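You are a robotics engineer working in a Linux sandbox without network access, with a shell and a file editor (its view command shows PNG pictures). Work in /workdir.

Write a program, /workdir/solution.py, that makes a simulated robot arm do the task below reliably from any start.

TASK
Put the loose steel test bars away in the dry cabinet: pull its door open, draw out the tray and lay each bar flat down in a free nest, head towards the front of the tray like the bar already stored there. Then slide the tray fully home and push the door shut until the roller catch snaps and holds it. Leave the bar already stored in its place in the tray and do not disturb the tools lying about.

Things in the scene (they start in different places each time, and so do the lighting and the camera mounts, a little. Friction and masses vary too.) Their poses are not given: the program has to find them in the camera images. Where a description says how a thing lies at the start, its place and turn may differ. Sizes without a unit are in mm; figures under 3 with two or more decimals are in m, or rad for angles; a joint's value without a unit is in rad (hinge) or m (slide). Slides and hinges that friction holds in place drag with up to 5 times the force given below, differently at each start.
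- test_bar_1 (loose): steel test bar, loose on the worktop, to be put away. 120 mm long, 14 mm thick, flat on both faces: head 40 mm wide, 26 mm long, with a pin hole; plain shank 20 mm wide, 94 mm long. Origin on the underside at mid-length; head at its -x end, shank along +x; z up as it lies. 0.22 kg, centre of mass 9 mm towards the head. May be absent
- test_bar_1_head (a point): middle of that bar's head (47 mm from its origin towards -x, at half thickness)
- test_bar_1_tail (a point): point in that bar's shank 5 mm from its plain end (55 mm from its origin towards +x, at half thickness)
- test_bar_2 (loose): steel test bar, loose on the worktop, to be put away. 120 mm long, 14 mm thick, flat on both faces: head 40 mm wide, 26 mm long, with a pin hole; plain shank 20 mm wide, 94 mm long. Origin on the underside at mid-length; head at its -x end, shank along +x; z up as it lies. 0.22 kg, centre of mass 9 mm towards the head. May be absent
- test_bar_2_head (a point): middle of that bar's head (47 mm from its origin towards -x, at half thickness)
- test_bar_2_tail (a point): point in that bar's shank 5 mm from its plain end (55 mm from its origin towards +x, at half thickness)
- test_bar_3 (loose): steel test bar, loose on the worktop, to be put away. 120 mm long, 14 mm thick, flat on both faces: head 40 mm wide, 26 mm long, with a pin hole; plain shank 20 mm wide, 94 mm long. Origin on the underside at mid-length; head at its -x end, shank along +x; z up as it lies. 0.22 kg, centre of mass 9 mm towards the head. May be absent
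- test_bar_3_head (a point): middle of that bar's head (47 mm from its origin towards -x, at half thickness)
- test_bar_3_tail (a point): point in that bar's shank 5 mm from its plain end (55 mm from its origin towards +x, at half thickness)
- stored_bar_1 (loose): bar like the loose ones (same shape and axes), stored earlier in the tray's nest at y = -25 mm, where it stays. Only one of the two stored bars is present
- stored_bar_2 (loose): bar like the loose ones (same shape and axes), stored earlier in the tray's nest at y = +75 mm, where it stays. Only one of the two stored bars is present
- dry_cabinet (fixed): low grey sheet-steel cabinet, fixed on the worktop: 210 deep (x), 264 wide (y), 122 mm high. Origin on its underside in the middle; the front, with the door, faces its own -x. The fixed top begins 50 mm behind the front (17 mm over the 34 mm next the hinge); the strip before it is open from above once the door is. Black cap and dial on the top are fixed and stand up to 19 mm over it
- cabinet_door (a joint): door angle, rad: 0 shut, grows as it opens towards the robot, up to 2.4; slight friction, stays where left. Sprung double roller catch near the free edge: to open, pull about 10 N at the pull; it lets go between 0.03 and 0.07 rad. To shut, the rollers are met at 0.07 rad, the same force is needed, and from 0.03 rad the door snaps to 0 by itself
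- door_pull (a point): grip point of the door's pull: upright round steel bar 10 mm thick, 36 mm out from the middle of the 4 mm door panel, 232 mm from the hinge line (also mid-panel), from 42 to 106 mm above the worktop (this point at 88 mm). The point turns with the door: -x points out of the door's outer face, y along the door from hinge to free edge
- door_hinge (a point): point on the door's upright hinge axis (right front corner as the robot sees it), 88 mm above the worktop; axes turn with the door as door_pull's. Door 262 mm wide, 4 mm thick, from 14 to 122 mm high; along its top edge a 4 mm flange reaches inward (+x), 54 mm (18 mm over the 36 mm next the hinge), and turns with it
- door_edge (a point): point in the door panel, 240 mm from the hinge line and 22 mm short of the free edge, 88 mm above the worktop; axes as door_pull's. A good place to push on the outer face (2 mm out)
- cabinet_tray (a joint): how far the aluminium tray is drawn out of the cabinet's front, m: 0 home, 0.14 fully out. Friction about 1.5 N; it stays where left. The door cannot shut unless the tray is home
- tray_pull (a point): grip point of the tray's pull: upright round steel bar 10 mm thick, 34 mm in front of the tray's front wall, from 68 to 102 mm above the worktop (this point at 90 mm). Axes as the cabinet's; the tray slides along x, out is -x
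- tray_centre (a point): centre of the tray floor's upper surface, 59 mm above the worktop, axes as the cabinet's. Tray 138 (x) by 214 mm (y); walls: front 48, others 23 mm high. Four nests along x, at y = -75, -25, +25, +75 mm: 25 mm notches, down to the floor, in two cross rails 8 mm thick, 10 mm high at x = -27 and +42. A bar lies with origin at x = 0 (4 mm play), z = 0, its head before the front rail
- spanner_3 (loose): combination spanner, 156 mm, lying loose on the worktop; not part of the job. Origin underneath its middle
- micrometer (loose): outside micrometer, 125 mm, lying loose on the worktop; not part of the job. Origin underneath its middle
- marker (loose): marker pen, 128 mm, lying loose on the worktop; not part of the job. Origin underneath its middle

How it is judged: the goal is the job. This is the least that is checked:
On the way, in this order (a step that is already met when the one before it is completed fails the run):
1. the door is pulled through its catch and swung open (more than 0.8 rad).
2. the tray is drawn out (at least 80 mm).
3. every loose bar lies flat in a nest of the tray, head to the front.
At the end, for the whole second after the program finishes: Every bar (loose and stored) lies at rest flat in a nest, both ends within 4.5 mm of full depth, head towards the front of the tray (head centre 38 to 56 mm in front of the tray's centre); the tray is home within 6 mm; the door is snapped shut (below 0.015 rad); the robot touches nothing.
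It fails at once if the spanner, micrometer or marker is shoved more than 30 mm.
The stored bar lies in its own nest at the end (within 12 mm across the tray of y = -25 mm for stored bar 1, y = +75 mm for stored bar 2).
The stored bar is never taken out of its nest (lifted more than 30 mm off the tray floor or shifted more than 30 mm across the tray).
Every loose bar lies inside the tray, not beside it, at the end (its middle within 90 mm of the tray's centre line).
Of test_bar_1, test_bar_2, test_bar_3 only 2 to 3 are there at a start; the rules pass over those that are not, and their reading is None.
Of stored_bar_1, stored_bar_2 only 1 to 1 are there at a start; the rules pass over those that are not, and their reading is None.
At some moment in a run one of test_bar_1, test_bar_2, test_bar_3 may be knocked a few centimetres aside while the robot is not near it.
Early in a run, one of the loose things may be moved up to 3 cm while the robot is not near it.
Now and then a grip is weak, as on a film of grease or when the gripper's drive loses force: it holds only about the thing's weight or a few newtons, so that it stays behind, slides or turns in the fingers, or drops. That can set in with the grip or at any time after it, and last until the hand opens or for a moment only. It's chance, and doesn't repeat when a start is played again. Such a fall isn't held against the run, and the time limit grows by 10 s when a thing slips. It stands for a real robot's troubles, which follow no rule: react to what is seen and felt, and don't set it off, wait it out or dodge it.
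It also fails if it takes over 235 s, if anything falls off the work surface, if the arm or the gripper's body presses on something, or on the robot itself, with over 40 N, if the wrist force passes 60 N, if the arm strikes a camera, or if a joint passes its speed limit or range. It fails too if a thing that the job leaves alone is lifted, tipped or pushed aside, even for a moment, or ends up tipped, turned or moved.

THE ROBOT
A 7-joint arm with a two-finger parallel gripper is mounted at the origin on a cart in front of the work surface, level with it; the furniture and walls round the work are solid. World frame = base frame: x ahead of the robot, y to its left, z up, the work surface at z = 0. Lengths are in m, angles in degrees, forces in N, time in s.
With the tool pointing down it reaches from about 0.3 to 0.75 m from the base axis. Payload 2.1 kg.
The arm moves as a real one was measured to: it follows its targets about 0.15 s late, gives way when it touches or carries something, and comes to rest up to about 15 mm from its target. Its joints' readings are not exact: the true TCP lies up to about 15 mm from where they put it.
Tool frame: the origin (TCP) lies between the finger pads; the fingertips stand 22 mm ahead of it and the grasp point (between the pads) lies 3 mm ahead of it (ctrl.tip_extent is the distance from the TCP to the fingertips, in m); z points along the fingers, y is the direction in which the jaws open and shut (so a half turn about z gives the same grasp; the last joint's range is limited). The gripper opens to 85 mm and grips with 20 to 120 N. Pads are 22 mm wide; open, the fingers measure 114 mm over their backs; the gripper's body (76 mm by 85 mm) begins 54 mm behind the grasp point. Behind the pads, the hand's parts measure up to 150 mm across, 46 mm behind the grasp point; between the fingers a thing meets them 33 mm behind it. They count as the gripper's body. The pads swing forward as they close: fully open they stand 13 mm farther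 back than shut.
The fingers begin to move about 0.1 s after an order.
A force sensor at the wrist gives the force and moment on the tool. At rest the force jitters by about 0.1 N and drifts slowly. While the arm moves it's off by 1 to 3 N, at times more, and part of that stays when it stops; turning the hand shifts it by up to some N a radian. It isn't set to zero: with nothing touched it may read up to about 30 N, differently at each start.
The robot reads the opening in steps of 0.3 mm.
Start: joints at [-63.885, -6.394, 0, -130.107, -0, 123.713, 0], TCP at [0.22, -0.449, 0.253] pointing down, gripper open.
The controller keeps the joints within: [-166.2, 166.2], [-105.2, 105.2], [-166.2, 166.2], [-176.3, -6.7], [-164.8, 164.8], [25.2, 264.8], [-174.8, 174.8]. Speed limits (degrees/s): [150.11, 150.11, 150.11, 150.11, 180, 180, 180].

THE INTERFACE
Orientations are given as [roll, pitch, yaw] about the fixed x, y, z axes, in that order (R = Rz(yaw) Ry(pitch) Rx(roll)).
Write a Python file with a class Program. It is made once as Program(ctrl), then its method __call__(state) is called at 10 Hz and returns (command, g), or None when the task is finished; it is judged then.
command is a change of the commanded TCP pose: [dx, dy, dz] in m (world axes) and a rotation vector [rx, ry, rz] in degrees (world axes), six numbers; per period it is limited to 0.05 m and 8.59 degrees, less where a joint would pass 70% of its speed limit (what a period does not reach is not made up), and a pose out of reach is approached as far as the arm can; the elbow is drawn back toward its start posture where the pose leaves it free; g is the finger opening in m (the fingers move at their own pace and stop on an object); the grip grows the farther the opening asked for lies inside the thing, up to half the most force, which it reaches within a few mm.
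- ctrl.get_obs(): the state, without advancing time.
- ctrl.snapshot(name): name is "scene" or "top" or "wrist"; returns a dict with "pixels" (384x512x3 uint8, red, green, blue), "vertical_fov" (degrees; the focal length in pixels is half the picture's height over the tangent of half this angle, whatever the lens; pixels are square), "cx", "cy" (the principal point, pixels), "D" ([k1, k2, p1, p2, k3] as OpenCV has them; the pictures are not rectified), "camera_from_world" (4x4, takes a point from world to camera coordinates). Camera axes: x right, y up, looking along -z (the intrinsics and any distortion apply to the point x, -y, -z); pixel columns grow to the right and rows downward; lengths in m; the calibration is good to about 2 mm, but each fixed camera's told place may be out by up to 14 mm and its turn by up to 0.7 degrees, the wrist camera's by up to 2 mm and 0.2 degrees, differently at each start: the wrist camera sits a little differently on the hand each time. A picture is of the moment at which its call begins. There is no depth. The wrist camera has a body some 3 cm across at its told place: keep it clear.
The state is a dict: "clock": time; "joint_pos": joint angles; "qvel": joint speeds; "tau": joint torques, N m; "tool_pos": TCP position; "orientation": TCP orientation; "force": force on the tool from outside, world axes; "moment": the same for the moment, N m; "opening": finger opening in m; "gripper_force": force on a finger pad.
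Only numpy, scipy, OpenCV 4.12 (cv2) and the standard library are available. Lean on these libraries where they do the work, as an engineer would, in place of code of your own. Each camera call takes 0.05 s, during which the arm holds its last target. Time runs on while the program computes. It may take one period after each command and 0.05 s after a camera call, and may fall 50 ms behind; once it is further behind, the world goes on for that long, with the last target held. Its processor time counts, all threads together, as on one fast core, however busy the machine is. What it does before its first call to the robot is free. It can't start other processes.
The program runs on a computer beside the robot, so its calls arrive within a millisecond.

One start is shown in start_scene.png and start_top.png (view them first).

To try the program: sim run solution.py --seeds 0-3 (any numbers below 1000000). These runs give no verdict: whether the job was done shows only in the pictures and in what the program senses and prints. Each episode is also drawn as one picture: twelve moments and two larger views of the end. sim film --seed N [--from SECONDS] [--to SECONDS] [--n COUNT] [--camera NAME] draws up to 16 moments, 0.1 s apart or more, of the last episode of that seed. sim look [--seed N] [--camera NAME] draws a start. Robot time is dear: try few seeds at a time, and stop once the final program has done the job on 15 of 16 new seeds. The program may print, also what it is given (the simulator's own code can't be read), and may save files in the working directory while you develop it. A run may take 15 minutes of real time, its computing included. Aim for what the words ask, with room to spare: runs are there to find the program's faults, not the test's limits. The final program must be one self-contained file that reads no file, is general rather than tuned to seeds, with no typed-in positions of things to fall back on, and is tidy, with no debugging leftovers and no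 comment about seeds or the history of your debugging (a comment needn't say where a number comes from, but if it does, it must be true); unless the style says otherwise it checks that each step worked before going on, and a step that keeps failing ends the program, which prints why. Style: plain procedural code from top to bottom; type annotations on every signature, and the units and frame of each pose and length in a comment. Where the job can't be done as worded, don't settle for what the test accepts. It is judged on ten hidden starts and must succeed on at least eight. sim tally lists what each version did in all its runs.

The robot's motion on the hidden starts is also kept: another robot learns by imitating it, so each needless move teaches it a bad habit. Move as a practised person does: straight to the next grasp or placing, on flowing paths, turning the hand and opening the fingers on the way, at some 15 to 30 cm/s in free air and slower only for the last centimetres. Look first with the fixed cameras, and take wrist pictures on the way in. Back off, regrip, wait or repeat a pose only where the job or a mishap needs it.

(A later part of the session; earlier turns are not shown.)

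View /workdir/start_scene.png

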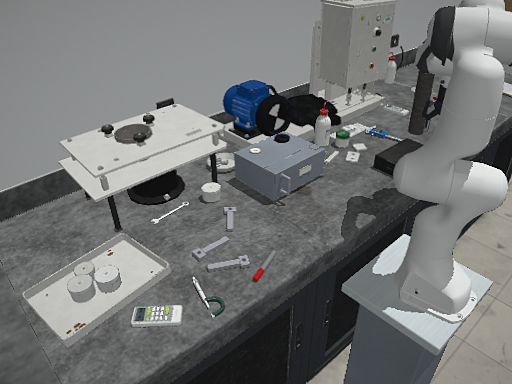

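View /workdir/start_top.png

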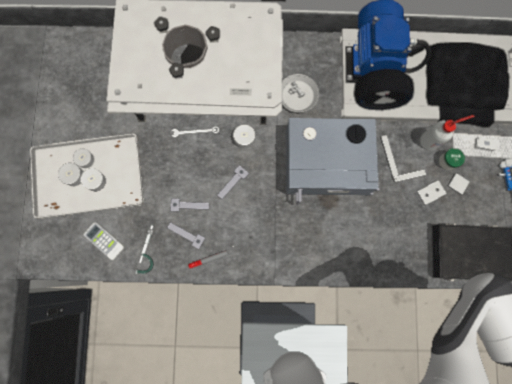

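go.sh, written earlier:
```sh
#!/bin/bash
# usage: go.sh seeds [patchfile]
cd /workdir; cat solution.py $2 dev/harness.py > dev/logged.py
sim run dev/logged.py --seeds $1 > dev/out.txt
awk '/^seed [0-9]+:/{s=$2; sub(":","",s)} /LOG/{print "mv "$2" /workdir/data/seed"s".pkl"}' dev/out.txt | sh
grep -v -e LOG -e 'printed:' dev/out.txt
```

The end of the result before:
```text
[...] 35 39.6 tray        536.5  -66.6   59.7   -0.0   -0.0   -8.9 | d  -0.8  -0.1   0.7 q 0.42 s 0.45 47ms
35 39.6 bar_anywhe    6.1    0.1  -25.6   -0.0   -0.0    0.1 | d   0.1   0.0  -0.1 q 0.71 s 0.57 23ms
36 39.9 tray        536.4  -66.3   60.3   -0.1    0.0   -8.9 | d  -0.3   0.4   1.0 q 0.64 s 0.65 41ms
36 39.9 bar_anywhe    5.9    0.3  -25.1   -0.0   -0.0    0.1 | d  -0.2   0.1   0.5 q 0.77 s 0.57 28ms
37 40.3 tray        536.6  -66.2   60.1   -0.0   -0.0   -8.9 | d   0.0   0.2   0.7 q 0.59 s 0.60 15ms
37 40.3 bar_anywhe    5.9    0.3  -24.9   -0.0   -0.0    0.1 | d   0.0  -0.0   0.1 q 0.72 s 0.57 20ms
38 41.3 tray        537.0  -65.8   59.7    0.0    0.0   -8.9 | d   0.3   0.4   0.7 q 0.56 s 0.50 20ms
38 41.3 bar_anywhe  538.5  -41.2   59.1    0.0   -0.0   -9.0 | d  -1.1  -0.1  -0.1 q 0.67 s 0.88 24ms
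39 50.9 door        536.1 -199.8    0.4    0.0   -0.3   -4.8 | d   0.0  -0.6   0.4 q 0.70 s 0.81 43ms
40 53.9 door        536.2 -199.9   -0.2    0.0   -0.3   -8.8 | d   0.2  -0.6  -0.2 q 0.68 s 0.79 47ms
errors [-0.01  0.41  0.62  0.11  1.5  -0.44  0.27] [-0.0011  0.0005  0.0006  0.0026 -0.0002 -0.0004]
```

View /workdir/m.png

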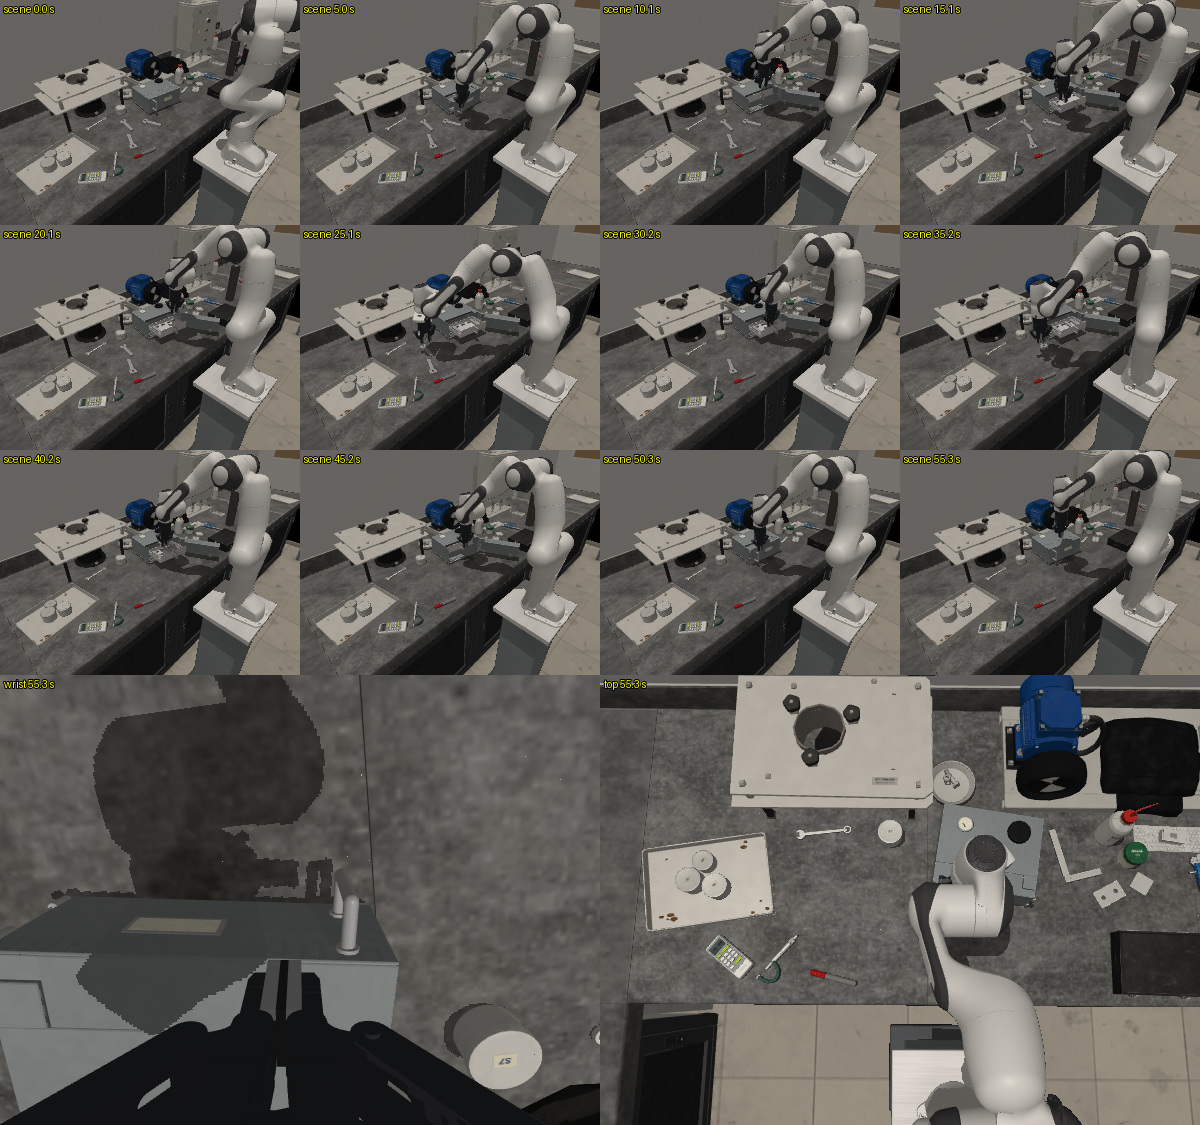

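```bash
cd /workdir && sed -n 1,650p solution.py
```

```bash
cd /workdir && sed -n 650,1000p solution.py
```

```bash
cd /workdir && sed -n '1000,$p' solution.py; cat dev/harness.py dev/go.sh dev/show.py dev/ed.py
```

```text
"""Put the loose test bars away in the dry cabinet.

The top camera finds the cabinet and the bars roughly. On the way in, the wrist camera fits the edges
of each thing's known shape. The same sightings calibrate the arm's joint readings as the job goes on.

Conventions
  Lengths are in m, angles in rad and forces in N, except that shapes are drawn in mm.
  A pose is [x, y, z, roll, pitch, yaw], in the world frame unless a comment names another.
  The hand frame has its origin at the TCP, x as the tool's and z against the fingers, so that it is
  level when they point down. A target is a pose of the hand frame.
  The cabinet, tray and bar frames are those of the task. The door frame has its origin on the hinge
  line at worktop level, -x out of the outer face and y towards the free edge.
  Functions that move the arm are generators which yield one command per period.
"""
from __future__ import annotations

from dataclasses import dataclass, field
from typing import Any, Callable, Generator, NamedTuple

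import cv2
import numpy as np
from scipy.spatial.transform import Rotation

Array = np.ndarray
Command = tuple[Array, float]
Moves = Generator[Command, None, Any]
Shape = Callable[[Array], Array]  # camera position (mm, the thing's frame) -> the edges seen from there
Route = Callable[[], list[Array]]  # targets to pass through, as things now stand
Watch = Callable[[], bool]  # called each period of a move; True breaks the move off

cv2.setNumThreads(1)

# The cabinet
HINGE = np.array([-0.109, -0.1315, 0.0])       # m, cabinet frame
TRAY_HOME = np.array([0.012, 0.0, 0.059])      # m, cabinet frame: the tray's centre when home
TRAY_TRAVEL = 0.14                             # m
NESTS = (-0.075, -0.025, 0.025, 0.075)         # m, tray frame: y
STORED_NESTS = (-0.025, 0.075)                 # m, tray frame: y of the two that may hold the stored bar
NEST_X = -0.0015                               # m, tray frame: middle of the play of a bar's origin
DOOR_OPEN = 2.2                                # rad: the flange is then clear of the nest next the hinge

# Where the TCP goes. The pulls are held shallow, so that only the pads meet their top stays.
DOOR_GRIP = np.array([-0.036, 0.232, 0.105])   # m, door frame
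DOOR_PUSH = np.array([-0.013, 0.195, 0.118])   # m, door frame: shut fingers against the outer face
TRAY_GRIP = np.array([-0.103, 0.0, 0.043])     # m, tray frame
TRAY_PUSH = np.array([-0.119, 0.0, 0.045])     # m, tray frame: shut fingers against the pull
BAR_GRIP_X = -0.0045                           # m, bar frame: as near the centre of mass as the rails allow
BAR_GRIP_Z = 0.025                             # m, bar frame: fingertips 4 mm above the underside
LEAN = 0.08                                    # rad: at the nest next the hinge the hand leans off the door
CLEAR_Z = 0.168                                # m, world: a held bar passes over the cabinet
CLEAR_Y = 0.19                                 # m, cabinet frame: farther left the hand may go lower

# Finger openings, m
WIDE = 0.038
NARROW = 0.028
IN_NEST = 0.026
ON_PULL = 0.009
ON_SHANK = 0.019

# The arm
PERIOD = 0.1                                   # s
DELAY = 0.065                                  # s before a command takes effect
LAG = 0.18                                     # s by which the hand is meant to trail its targets
EASE = 4                                       # periods over which way points are averaged into targets
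CRUISE = 0.27                                  # m/s in free air
TURN_RATE = np.radians(78)                     # rad/s
WRIST_LIMIT = np.radians(169)                  # rad: the last joint is kept within this
LINKS = ((0, 0.333, 0), (0, 0, -1), (0, 0.316, 1), (0.0825, 0, 1),  # a (m), d (m), twist (quarter turns)
         (-0.0825, 0.384, -1), (0, 0, 1), (0.088, 0.107, 1))
TOOL_LENGTH = 0.1514                           # m, flange to TCP
JOINT_SPRING = np.diag([40.0, 30, 50, 25, 35, 25, 10])            # N m/rad
FLANGE_SPRING = np.diag([750.0, 750, 750, 15, 15, 15])            # N/m and N m/rad
JOINT_DAMPER = np.diag([4.0, 6, 5, 5, 3, 2, 1])                   # N m s/rad
FLANGE_DAMPER = np.diag([37.0, 37, 37, 2, 2, 2])                  # N s/m and N m s/rad
JOINT_FRICTION = np.array([0.9, 0.8, 0.75, 0.95, 0.75, 0.85, 0.4])  # N m

# What the sightings estimate, and how far out each number may be at the start (m, rad)
JOINTS, MOUNT, CABINET, THING = slice(0, 7), slice(7, 13), slice(13, 16), slice(16, 22)
FIRST_DOUBT = np.concatenate([[0.002, 0.01, 0.016, 0.012, 0.02, 0.018, 0.018],  # offsets of the joint readings
                              [0.0012] * 3, [0.002] * 3,  # pose of the wrist camera in its told frame
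                              [0.015, 0.015, 0.012],      # the cabinet's x, y and yaw
                              np.zeros(6)])               # the thing being approached, in its own frame

FLAT = np.array([0.005, 0.005, 0, 0, 0, 0.06])             # m, rad: how well a stray bar is first placed on the
ASKEW = np.array([0.005, 0.005, 0.008, 0.05, 0.08, 0.06])  # worktop, and when it lies askew in the tray

TRIES = 4


class Stuck(Exception):
    """A step keeps failing."""


# ---------------------------------------------------------------- poses

def vec(*values: float) -> Array:
    return np.array(values, float)


def wrap(angle: float) -> float:
    """The same angle (rad) within -pi..pi."""
    return (angle + np.pi) % (2 * np.pi) - np.pi


def rotation(pose: Array) -> Rotation:
    return Rotation.from_euler("xyz", pose[3:])


def matrix(pose: Array) -> Array:
    """A pose as a 4x4 transform (m)."""
    transform = np.eye(4)
    transform[:3, :3], transform[:3, 3] = rotation(pose).as_matrix(), pose[:3]
    return transform


def pose_of(transform: Array, near_yaw: float) -> Array:
    """A 4x4 transform (m) as a pose, its yaw within a half turn of `near_yaw` (rad)."""
    roll, pitch, yaw = Rotation.from_matrix(transform[:3, :3]).as_euler("xyz")
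    return vec(*transform[:3, 3], roll, pitch, near_yaw + wrap(yaw - near_yaw))


def difference(pose: Array, other: Array) -> Array:
    """Shift (m) and rotation vector (rad), in world axes, that take `other` to `pose`."""
    return vec(*(pose[:3] - other[:3]), *(rotation(pose) * rotation(other).inv()).as_rotvec())


def displaced(pose: Array, change: Array) -> Array:
    """The pose after a shift (m) and a rotation vector (rad) in world axes."""
    return vec(*(pose[:3] + change[:3]), *(Rotation.from_rotvec(change[3:]) * rotation(pose)).as_euler("xyz"))


def locate(pose: Array, local: Array) -> Array:
    """Points (m) given in a pose's own frame, in the frame that the pose is given in."""
    return local @ rotation(pose).as_matrix().T + pose[:3]


def localise(pose: Array, points: Array) -> Array:
    """Inverse of locate: points (m) in the pose's own frame."""
    return (points - pose[:3]) @ rotation(pose).as_matrix()


def moved(pose: Array, local: Array, turn: float = 0.0) -> Array:
    """The pose shifted to a point of its own frame (m) and turned about the vertical (rad)."""
    return vec(*locate(pose, local), pose[3], pose[4], pose[5] + turn)


def raised(pose: Array, rise: float) -> Array:
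    """The pose `rise` (m) higher."""
    return pose + vec(0, 0, rise, 0, 0, 0)


def level_at(pose: Array, z: float) -> Array:
    """The pose made level and put at height z (m, world)."""
    return vec(pose[0], pose[1], z, 0, 0, pose[5])


# ---------------------------------------------------------------- shapes (mm, each thing's own frame)
# A shape is an array of edge points, one a row: position (m), direction, and which side is the
# brighter as the camera sees it: 1 the left, -1 the right, 0 not known.

def line(start: tuple, end: tuple, step: float, bright: int = 0) -> Array:
    a, b = vec(*start), vec(*end)
    length = np.linalg.norm(b - a)
    count = max(2, round(length / step))
    points = a + np.outer((np.arange(count) + 0.5) / count, b - a)
    return np.column_stack([points / 1000, np.tile((b - a) / length, (count, 1)), np.full(count, bright)])


def sides(corners: list[tuple]) -> list[tuple]:
    return list(zip(corners, corners[1:] + corners[:1]))


def polygon(corners: list[tuple], step: float, bright: int = 0) -> Array:
    return np.vstack([line(a, b, step, bright) for a, b in sides(corners)])


def disc(x: float, y: float, z: float, radius: float, count: int, bright: int) -> Array:
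    """Rim of a level disc, anticlockwise."""
    turn = np.arange(count) * 2 * np.pi / count
    cos, sin, one = np.cos(turn), np.sin(turn), np.ones(count)
    return np.column_stack([(x + radius * cos) / 1000, (y + radius * sin) / 1000, z / 1000 * one,
                            -sin, cos, 0 * one, bright * one])


def rod(start: tuple, end: tuple, eye: Array) -> Array:
    """The two sides of a round bar 10 mm thick, as seen from `eye`."""
    a, b = vec(*start), vec(*end)
    side = np.cross(b - a, eye - a)
    side *= 5 / np.linalg.norm(side)
    return np.vstack([line(tuple(a + s), tuple(b + s), 3.5) for s in (side, -side)])


def facing(a: tuple, b: tuple, eye: Array) -> float:
    """How far out (mm) `eye` is from the side a-b of an anticlockwise outline."""
    return float(vec(b[1] - a[1], a[0] - b[0]) @ (eye[:2] - a) / np.hypot(b[0] - a[0], b[1] - a[1]))


def lid_shape(eye: Array) -> Array:
    """The shut cabinet from far above: outline, black cap and dial."""
    return np.vstack([polygon([(-111, -132, 122), (105, -132, 122), (105, 132, 122), (-111, 132, 122)], 12),
                      disc(55, -70, 132, 30, 24, -1), disc(58, 70, 126, 20, 16, 1)])


def door_shape(eye: Array) -> Array:
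    """The flange, and from outside also the panel, its label and the pull."""
    edges = [polygon([(-1.5, 0, 122), (20, 0, 122), (20, 36, 122), (54, 36, 122), (54, 263, 122), (-1.5, 263, 122)], 7)]
    if eye[0] < -10:
        edges += [line((-2, 0, 14), (-2, 262, 14), 8), line((-2, 0, 14), (-2, 0, 122), 9),
                  line((-2, 262, 14), (-2, 262, 122), 9),
                  polygon([(-3, 78, 62), (-3, 142, 62), (-3, 142, 84), (-3, 78, 84)], 8),
                  rod((-36, 232, 106), (-8, 232, 106), eye), rod((-36, 232, 42), (-36, 232, 100), eye)]
    return np.vstack(edges)


def tray_front_shape(eye: Array) -> Array:
    """The tray's front wall and pull."""
    return np.vstack([line((-69, -107, -3), (-69, 107, -3), 7), line((-66, -107, 48), (-66, 107, 48), 7),
                      line((-69, -107, -3), (-69, -107, 48), 4), line((-69, 107, -3), (-69, 107, 48), 4),
                      rod((-103, 0, 43), (-72, 0, 43), eye), rod((-103, 0, 9), (-103, 0, 38), eye)])


def tray_shape(eye: Array) -> Array:
    """The drawn tray from above: its walls, and the dark blocks of rail between the notches."""
    front = -3 if eye[0] < -69 else 48
    edges = [line((-69, -107, front), (-69, 107, front), 9)]
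    edges += [line((-66, y, 23), (69, y, 23), 7) for y in (-107, 107) if np.sign(y) * eye[1] < 107]
    for x in (-27, 42):
        for right, left in ((-104, -87.5), (-62.5, -37.5), (-12.5, 12.5), (37.5, 62.5), (87.5, 104)):
            for a, b in sides([(x - 4, right), (x + 4, right), (x + 4, left), (x - 4, left)]):
                z = 0 if facing(a, b, eye) > 0 else 10
                if a[0] == b[0]:
                    edges.append(line((*a, z), (*b, z), 6, -1))
                elif abs(a[1]) < 100:
                    edges.append(line(((3 * a[0] + b[0]) / 4, a[1], z), ((a[0] + 3 * b[0]) / 4, a[1], z), 1.4, -1))
    return np.vstack(edges)


BAR_CORNERS = [(-60, -20), (-34, -20), (-34, -10), (60, -10), (60, 10), (-34, 10), (-34, 20), (-60, 20)]
PIN_HOLE = disc(-47, 0, 14, 6.4, 16, -1)
BAR_TOP = np.vstack([polygon([(x, y, 14) for x, y in BAR_CORNERS], 4, 1), PIN_HOLE])


def bar_shape(eye: Array) -> Array:
    """A bar on the darker worktop: top face, pin hole and the foot of each side that is well in sight."""
    feet = [line((*a, 0), (*b, 0), 6, 1) for a, b in sides(BAR_CORNERS) if facing(a, b, eye) > 0.08 * eye[2]]
    return np.vstack([BAR_TOP, *feet])


def bar_anywhere_shape(eye: Array) -> Array:
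    """A bar against any ground, such as the brighter tray: its silhouette and pin hole."""
    heights = [0 if facing(a, b, eye) > 0 else 14 for a, b in sides(BAR_CORNERS)]
    return np.vstack([PIN_HOLE, *(line((*a, z), (*b, z), 4) for (a, b), z in zip(sides(BAR_CORNERS), heights))])


# ---------------------------------------------------------------- finding shapes in pictures

class View(NamedTuple):
    colour: Array     # the picture
    shade: Array      # logarithm of its brightness, so that contrast is the same in light and shadow
    clear: Array      # 1 where the hand is not in the way, else 0
    to_camera: Array  # 4x4, m: from the view's frame (world or hand) to the camera's
    focal: float      # pixels
    centre: Array     # principal point, pixels
    k1: float         # radial distortion


class Fit(NamedTuple):
    pose: Array       # in the view's frame
    doubt: Array      # its covariance
    quality: float    # how well the edges in sight are borne out, 0..1
    share: float      # share of the edges in sight, 0..1


def make_view(shot: dict[str, Any]) -> View:
    grey = cv2.cvtColor(shot["pixels"], cv2.COLOR_RGB2GRAY).astype(np.float32)
    shade = cv2.GaussianBlur(np.log(grey + 12.0), (0, 0), 0.7)
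    clear = np.pad(np.ones_like(shade[3:-3, 3:-3]), 3)
    focal = grey.shape[0] / 2 / np.tan(np.radians(shot["vertical_fov"]) / 2)
    return View(shot["pixels"], shade, clear, np.array(shot["camera_from_world"]), focal,
                vec(shot["cx"], shot["cy"]), float(shot["D"][0]))


def project(view: View, points: Array) -> Array:
    """Pixels of points (m, in the view's frame)."""
    seen = points @ view.to_camera[:3, :3].T + view.to_camera[:3, 3]
    flat = seen[..., :2] * vec(1, -1) / np.maximum(-seen[..., 2:], 0.01)
    radius2 = np.minimum((flat ** 2).sum(-1, keepdims=True), 1.5)
    return view.centre + view.focal * flat * (1 + view.k1 * radius2)


def sample(image: Array, pixels: Array) -> Array:
    """Values of an image at an (n, m, 2) array of pixels; 0 outside it."""
    return cv2.remap(image, pixels.astype(np.float32), None, cv2.INTER_LINEAR)


def edges_of(view: View, shape: Shape, pose: Array) -> Array:
    """The shape's edges that this view would see with the thing at `pose`."""
    return shape(1000 * localise(pose, np.linalg.inv(view.to_camera)[:3, 3]))


def edge_pixels(view: View, edges: Array, pose: Array) -> tuple[Array, Array]:
    """Where edge points fall in the picture, and the unit normals to their left."""
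    pixels, ahead = project(view, locate(pose, np.stack([edges[:, :3], edges[:, :3] + 0.001 * edges[:, 3:6]])))
    along = (ahead - pixels) / (np.linalg.norm(ahead - pixels, axis=1, keepdims=True) + 1e-9)
    return pixels, along[:, ::-1] * vec(1, -1)


def share_in_sight(view: View, edges: Array, pose: Array) -> float:
    return float(sample(view.clear, project(view, locate(pose, edges[None, :, :3]))).mean())
< truncated lines 310-359 >
...ray, start: Array, expected: Array, doubt: Array, reaches: tuple[int, ...]) -> Fit:
    """Robust least-squares fit of a pose to the picture's edges, from `start`, looking fewer pixels
    off each round. `expected` is the pose known beforehand and `doubt` its covariance."""
    pose, sureness = start.copy(), np.linalg.inv(doubt)
    for reach in reaches:
        gap, normals, strength, in_sight = find_edges(view, edges, pose, reach)
        nudged = [project(view, locate(pose + nudge, edges[:, :3])) for nudge in 1e-4 * np.eye(7, 6)]
        slope = np.column_stack([((pixels - nudged[6]) * normals).sum(1) / 1e-4 for pixels in nudged[:6]])
        change = np.zeros(6)
        for _ in range(5):
            trust = 0.5 * strength / (1 + ((gap - slope @ change) / (0.25 * reach)) ** 2)
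            doubt = np.linalg.inv(slope.T @ (trust[:, None] * slope) + sureness)
            change = doubt @ (slope.T @ (trust * gap) + sureness @ (expected - pose))
        pose += change
    borne_out = strength * (np.abs(gap - slope @ change) < 1.0)
    return Fit(pose, doubt, float(borne_out.sum() / max(in_sight.sum(), 1)), float(in_sight.mean()))


def fit(view: View, shape: Shape, expected: Array, doubt: Array) -> Fit:
    """Find a shape that is expected at a pose, searching as widely as the covariance `doubt` asks."""
    edges = edges_of(view, shape, expected)
    spread = np.sqrt(np.diag(doubt))
    reach = np.clip(2.4 * spread[:2].max(), 0.004, 0.048)
    turn, lift = 0.006 / np.abs(edges[:, :2]).max(), 0.008  # rad and m between guesses
    turns, lifts = round(2 * spread[5] / turn), min(2, round(2 * spread[2] / lift))
    guesses = [expected + vec(0, 0, j * lift, 0, 0, i * turn)
               for i in range(-turns, turns + 1) for j in range(-lifts, lifts + 1)]
    starts = search(view, edges, guesses, reach, np.clip(reach / 6, 0.001, 0.0045))[:4] + [expected]
    fits = [refine(view, edges_of(view, shape, start), start, expected, doubt, (6, 4, 3, 2)) for start in starts]
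    return max(fits, key=lambda found: found.quality * found.share)


def within(*spread: float) -> Array:
    """Covariance of a pose with these standard deviations (m, rad)."""
    return np.diag(np.square(spread) + 1e-10)


def plan_pixels(view: View, frame: Array, xs: Array, ys: Array, z: float) -> Array:
    """Pixels of a level grid (m) in the frame of a pose: rows run along y, columns along x."""
    x, y = np.meshgrid(xs, ys)
    return project(view, locate(frame, np.stack([x, y, np.full_like(x, z)], -1)))


def scan_for_bars(view: View, frame: Array, half_x: float, half_y: float, count: int, bright: int = 1) -> list[Array]:
    """The `count` likeliest poses of bars lying, at any yaw, on the floor plane of the pose `frame`,
    within half_x and half_y (m) of its origin. `bright` is 1 if they are brighter than it, else -1."""
    cell, margin = 0.004, 17  # m; cells from a bar's middle to beyond its corners
    xs, ys = (np.arange(-half - margin * cell, half + margin * cell, cell) for half in (half_x, half_y))
    pixels = plan_pixels(view, frame, xs, ys, 0.014)
    middle = pixels[len(ys) // 2, len(xs) // 2:]
    soft = cv2.GaussianBlur(view.shade, (0, 0), np.clip(0.35 * np.linalg.norm(middle[1] - middle[0]), 0.3, 4))
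    rise = slopes(sample(soft, pixels), cv2.erode(sample(view.clear, pixels), np.ones((3, 3))), 0.7)
    rise *= cv2.magnitude(rise[..., 0], rise[..., 1])[..., None]
    uphill = BAR_TOP[:, [4, 3]] * vec(-1, 1) * np.where(BAR_TOP[:, 6:] > 0, bright, -1)
    yaws = np.arange(40) * np.pi / 20
    scores = []
    for yaw in yaws:
        turn = Rotation.from_euler("z", yaw).as_matrix()[:2, :2]
        cells = np.round(BAR_TOP[:, :2] @ turn.T / cell).astype(int) + margin
        stencil = np.zeros((2 * margin + 1, 2 * margin + 1, 2), np.float32)
        np.add.at(stencil, (cells[:, 1], cells[:, 0]), uphill @ turn.T)
        scores.append(cv2.matchTemplate(rise, stencil, cv2.TM_CCORR))
    best, best_yaw = np.max(scores, 0), yaws[np.argmax(scores, 0)]
    poses = []
    for _ in range(count):
        column, row = cv2.minMaxLoc(best)[3]
        poses.append(moved(frame, vec(xs[column + margin], ys[row + margin], 0), best_yaw[row, column]))
        cv2.circle(best, (column, row), 5, -1.0, -1)
    return poses


def has_pin_hole(view: View, bar: Array) -> bool:
    """Whether the head of a bar at this pose would be darker in the middle than all round it."""
    rings = np.stack([disc(-47, 0, 14, radius, 16, 0)[:, :3] for radius in (4, 9)])
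    hole, rim = sample(view.shade, project(view, locate(bar, rings)))
    return bool(np.percentile(rim - hole, 15) > 0.04 and np.median(rim - hole) > 0.1)


# ---------------------------------------------------------------- moving the arm

@dataclass
class Arm:
    ctrl: Any
    state: dict[str, Any]
    lens: View                    # a wrist picture in the hand frame, with the camera as told
    sent: Array                   # pose of the hand last commanded, as the joint readings have it
    ways: Array                   # the last EASE way points, one a period
    trail: Array                  # the last targets, each after its time (s)
    opening: float                # m, ordered
    errors: Array = field(default_factory=lambda: np.zeros(13))  # rad, m: estimates of JOINTS and MOUNT
    trim: Array = field(default_factory=lambda: np.zeros(6))     # m, rad, world: against tracking error
    lead: Array = field(default_factory=lambda: np.zeros(6))     # m, rad, world: against the joints' drag
    last_look: float = 0.0        # s


def kinematics(joints: Array) -> tuple[Array, Array, Array]:
    """For joint angles (rad): the hand frame (4x4), and each joint's axis and a point on it (m, world)."""
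    frame, lines = np.eye(4), []
    for (a, d, quarters), angle in zip(LINKS, joints):
        cos, sin, flat = np.cos(angle), np.sin(angle), 1 - abs(quarters)
        frame = frame @ np.array([[cos, -sin, 0, a], [sin * flat, cos * flat, -quarters, -quarters * d],
                                  [sin * quarters, cos * quarters, flat, flat * d], [0, 0, 0, 1]])
        lines.append(frame[:3, 2:])
    hand = frame @ np.array([[1, 0, 0, 0], [0, -1, 0, 0], [0, 0, -1, TOOL_LENGTH], [0, 0, 0, 1]])
    hinges, origins = np.array(lines).transpose(2, 0, 1)
    return hand, hinges, origins


def jacobian(hinges: Array, origins: Array, point: Array) -> Array:
    """Shift (m) and turn (rad) at a point for a radian about each of the axes, all in the world frame."""
    return np.vstack([np.cross(hinges, point - origins).T, hinges.T])


def readings(arm: Arm) -> Array:
    """Joint angles as read, rad."""
    return np.radians(arm.state["joint_pos"])


def hand_pose(arm: Arm) -> Array:
    """Where the hand is, with the joint readings corrected."""
    return pose_of(kinematics(readings(arm) + arm.errors[JOINTS])[0], arm.trail[-1, 6])


def take_over(ctrl: Any, state: dict[str, Any]) -> Arm:
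    hand = kinematics(np.radians(state["joint_pos"]))[0]
    view = make_view(ctrl.snapshot("wrist"))
    start = pose_of(hand, 0.0)
    return Arm(ctrl, state, view._replace(to_camera=view.to_camera @ hand), level_at(start, start[2]),
               np.tile(start, (EASE, 1)), np.tile(vec(state["clock"], *start), (12, 1)), state["opening"])


def aim(arm: Arm) -> Array:
    """The latest way point."""
    return arm.ways[-1].copy()


def intended(arm: Arm, ago: float) -> Array:
    """The target of `ago` seconds ago."""
    return vec(*(np.interp(arm.state["clock"] - ago, arm.trail[:, 0], column) for column in arm.trail.T[1:]))


def drag_lead(arm: Arm, velocity: Array, error: Array) -> Array:
    """How far (m, rad; world) the command must lead the target to draw the joints along against their
    friction and damping, at a velocity of the hand (m/s, rad/s; world) and with a tracking error to undo."""
    hand, hinges, origins = kinematics(readings(arm))
    at_hand, at_flange = jacobian(hinges, origins, hand[:3, 3]), jacobian(hinges, origins, origins[-1])
    to_joints = np.linalg.pinv(at_hand)
    drag = JOINT_FRICTION * np.tanh(to_joints @ (velocity + 5 * error) / 0.03)
    drag += (JOINT_DAMPER + at_flange.T @ FLANGE_DAMPER @ at_flange) @ to_joints @ velocity
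    spring = JOINT_SPRING + at_flange.T @ FLANGE_SPRING @ at_flange
    return at_hand @ np.linalg.solve(spring, drag) - (LAG - DELAY) * velocity


def tracking_error(arm: Arm) -> Array:
    """How far (m, rad; world) the hand is from where it is due, less what a slightly different lag
    would explain."""
    error = difference(intended(arm, LAG), hand_pose(arm))
    rate = (intended(arm, LAG - 0.1) - intended(arm, LAG + 0.1)) / 0.2
    error[:3] -= rate[:3] * (error[:3] @ rate[:3]) / (rate[:3] @ rate[:3] + 0.06 ** 2)
    error[5] /= 1 + (rate[5] / 0.2) ** 2
    return error / (1 + (np.linalg.norm(rate[:3]) / 0.2) ** 4)


def step(arm: Arm, way: Array, touching: bool = False) -> Command:
    """One period's command. The target is the mean of the last way points, which eases starts and stops
    and rounds corners. Tracking error is trimmed out, except when touching: then the arm must give way."""
    arm.ways = np.vstack([arm.ways[1:], way])
    target, previous = arm.ways.mean(0), arm.trail[-1, 1:]
    error = np.zeros(6) if touching else tracking_error(arm)
    most = vec(0.015, 0.015, 0.015, 0.04, 0.04, 0.04)  # m, rad
    arm.trim = np.clip(arm.trim + 0.15 * error, -most, most)
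    arm.lead += 0.8 * (drag_lead(arm, difference(target, previous) / PERIOD, error) - arm.lead)
    now = max(arm.ctrl.get_obs()["clock"], arm.trail[-1, 0])
    arm.trail = np.vstack([arm.trail[2:], vec(now, *previous), vec(now + PERIOD, *target)])

    misread = difference(pose_of(kinematics(readings(arm))[0], 0.0), hand_pose(arm))
    change = difference(displaced(target, arm.trim + arm.lead + misread), arm.sent)
    change[:3] *= min(1.0, 0.036 / (np.linalg.norm(change[:3]) + 1e-9))
    change[3:] *= min(1.0, np.radians(8.5) / (np.linalg.norm(change[3:]) + 1e-9))
    arm.sent = displaced(arm.sent, change)
    return vec(*change[:3], *np.degrees(change[3:])), arm.opening


def relax(arm: Arm) -> None:
    """Give up what is left of a move, and with it any strain: aim at where the hand is."""
    arm.ways[:] = hand_pose(arm)


def travel(arm: Arm, route: Route, speeds: list[float], watch: Watch | None = None,
           stop: bool = False, touching: bool = False) -> Moves:
    """Go along the route, each leg at its speed (m/s). The route is asked anew each period, so that it
    follows what is seen on the way. Unless told to stop, the move ends with the hand still under way and
    the next one flows on from it. Returns whether the end was reached."""
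    start, gone = aim(arm), 0.0  # gone: legs done so far
    waits = EASE - 1 if stop else 0
    while gone < len(speeds) or waits:
        if watch and watch():
            return False
        waits -= gone >= len(speeds)
        points = np.vstack([start, route()])
        legs = np.diff(points, axis=0)
        times = np.maximum(np.linalg.norm(legs[:, :3], axis=1) / speeds, np.linalg.norm(legs[:, 3:], axis=1) / TURN_RATE)
        knots, numbers = np.concatenate([[0], np.cumsum(times + 1e-4)]), np.arange(len(points))
        gone = np.interp(np.interp(gone, numbers, knots) + PERIOD, knots, numbers)
        yield step(arm, vec(*(np.interp(gone, numbers, column) for column in points.T)), touching)
    return True


def stay(arm: Arm, periods: int, watch: Watch | None = None, touching: bool = False) -> Moves:
    """Keep the aim for so many periods, or until `watch` says so."""
    for _ in range(periods):
        if watch and watch():
            break
        yield step(arm, aim(arm), touching)


def descend(arm: Arm, route: Route, speeds: list[float], watch: Watch | None = None, stop: bool = True) -> Moves:
    """Travel downwards, but give up if the hand lands on something. Returns whether the end was reached."""
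    unloaded = arm.state["force"][2]

    def landed() -> bool:
        if arm.state["force"][2] - unloaded > 7.0:
            relax(arm)
            return True
        return bool(watch and watch())

    return (yield from travel(arm, route, speeds, landed, stop))


def rise_clear(arm: Arm) -> Array:
    """The target straight above the hand from which it is free to go anywhere."""
    return level_at(aim(arm), max(aim(arm)[2], CLEAR_Z))


def holds(arm: Arm, thickness: float) -> bool:
    """Whether the fingers stand on something this thick (m)."""
    return abs(arm.state["opening"] - thickness) < 0.0045


def grip(arm: Arm, thickness: float) -> Moves:
    """Shut the fingers; returns whether they have met something this thick (m)."""
    arm.opening = 0.0
    for count in range(8):
        before = arm.state["opening"]
        yield step(arm, aim(arm), True)
        if count >= 2 and (arm.state["gripper_force"] > 30 or before - arm.state["opening"] < 0.001):
            break
    return holds(arm, thickness)


def let_go(arm: Arm, opening: float) -> Moves:
    """Take the strain off the arm and open the fingers (m)."""
    relax(arm)
    arm.opening = opening
    yield from stay(arm, 8, lambda: arm.state["opening"] > opening - 0.004, True)


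# ---------------------------------------------------------------- looking from the wrist

def hand_view(arm: Arm, view: View) -> View:
    """A wrist picture in the hand frame, with the fingers blanked out."""
    view = view._replace(clear=arm.lens.clear.copy(),
                         to_camera=np.linalg.inv(matrix(arm.errors[MOUNT])) @ arm.lens.to_camera)
    finger = np.array([[-11, -1, -22], [-11, 9, -22], [-11, 16, -4], [-13, 21, 20], [-12, 36, 24],  # mm, hand frame,
                       [-14, 65, 60], [20, -1, 60], [11, -1, -22]]) / 1000                    # y from a pad's face
    for side in (-1, 1):
        outline = (finger + vec(0, arm.state["opening"] / 2, 0)) * vec(1, side, 1)
        cv2.fillPoly(view.clear, [np.round(project(view, outline)).astype(np.int32)], 0.0)
    view.clear[-14:] = 0.0
    return view


def world_view(arm: Arm, view: View, held: Array | None = None) -> View:
    """A wrist picture in the world frame, with the fingers and a held bar (pose, hand frame) blanked out."""
    view = hand_view(arm, view)
    if held is not None:
        for z in (0, 7, 14):
            outline = project(view, locate(held, np.array([(x, y, z) for x, y in BAR_CORNERS]) / 1000))
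            cv2.fillPoly(view.clear, [np.round(outline).astype(np.int32)], 0.0)
        view = view._replace(clear=cv2.erode(view.clear, np.ones((7, 7))))
    return view._replace(to_camera=view.to_camera @ np.linalg.inv(matrix(hand_pose(arm))))


def wrist_picture(arm: Arm) -> View:
    arm.last_look = arm.state["clock"]
    return make_view(arm.ctrl.snapshot("wrist"))


class Loose(NamedTuple):
    pose: Array       # of a bar yet to be put away
    grip_x: float     # m, bar frame: where the fingers have room
    opening: float    # m: how far they may be open there
```

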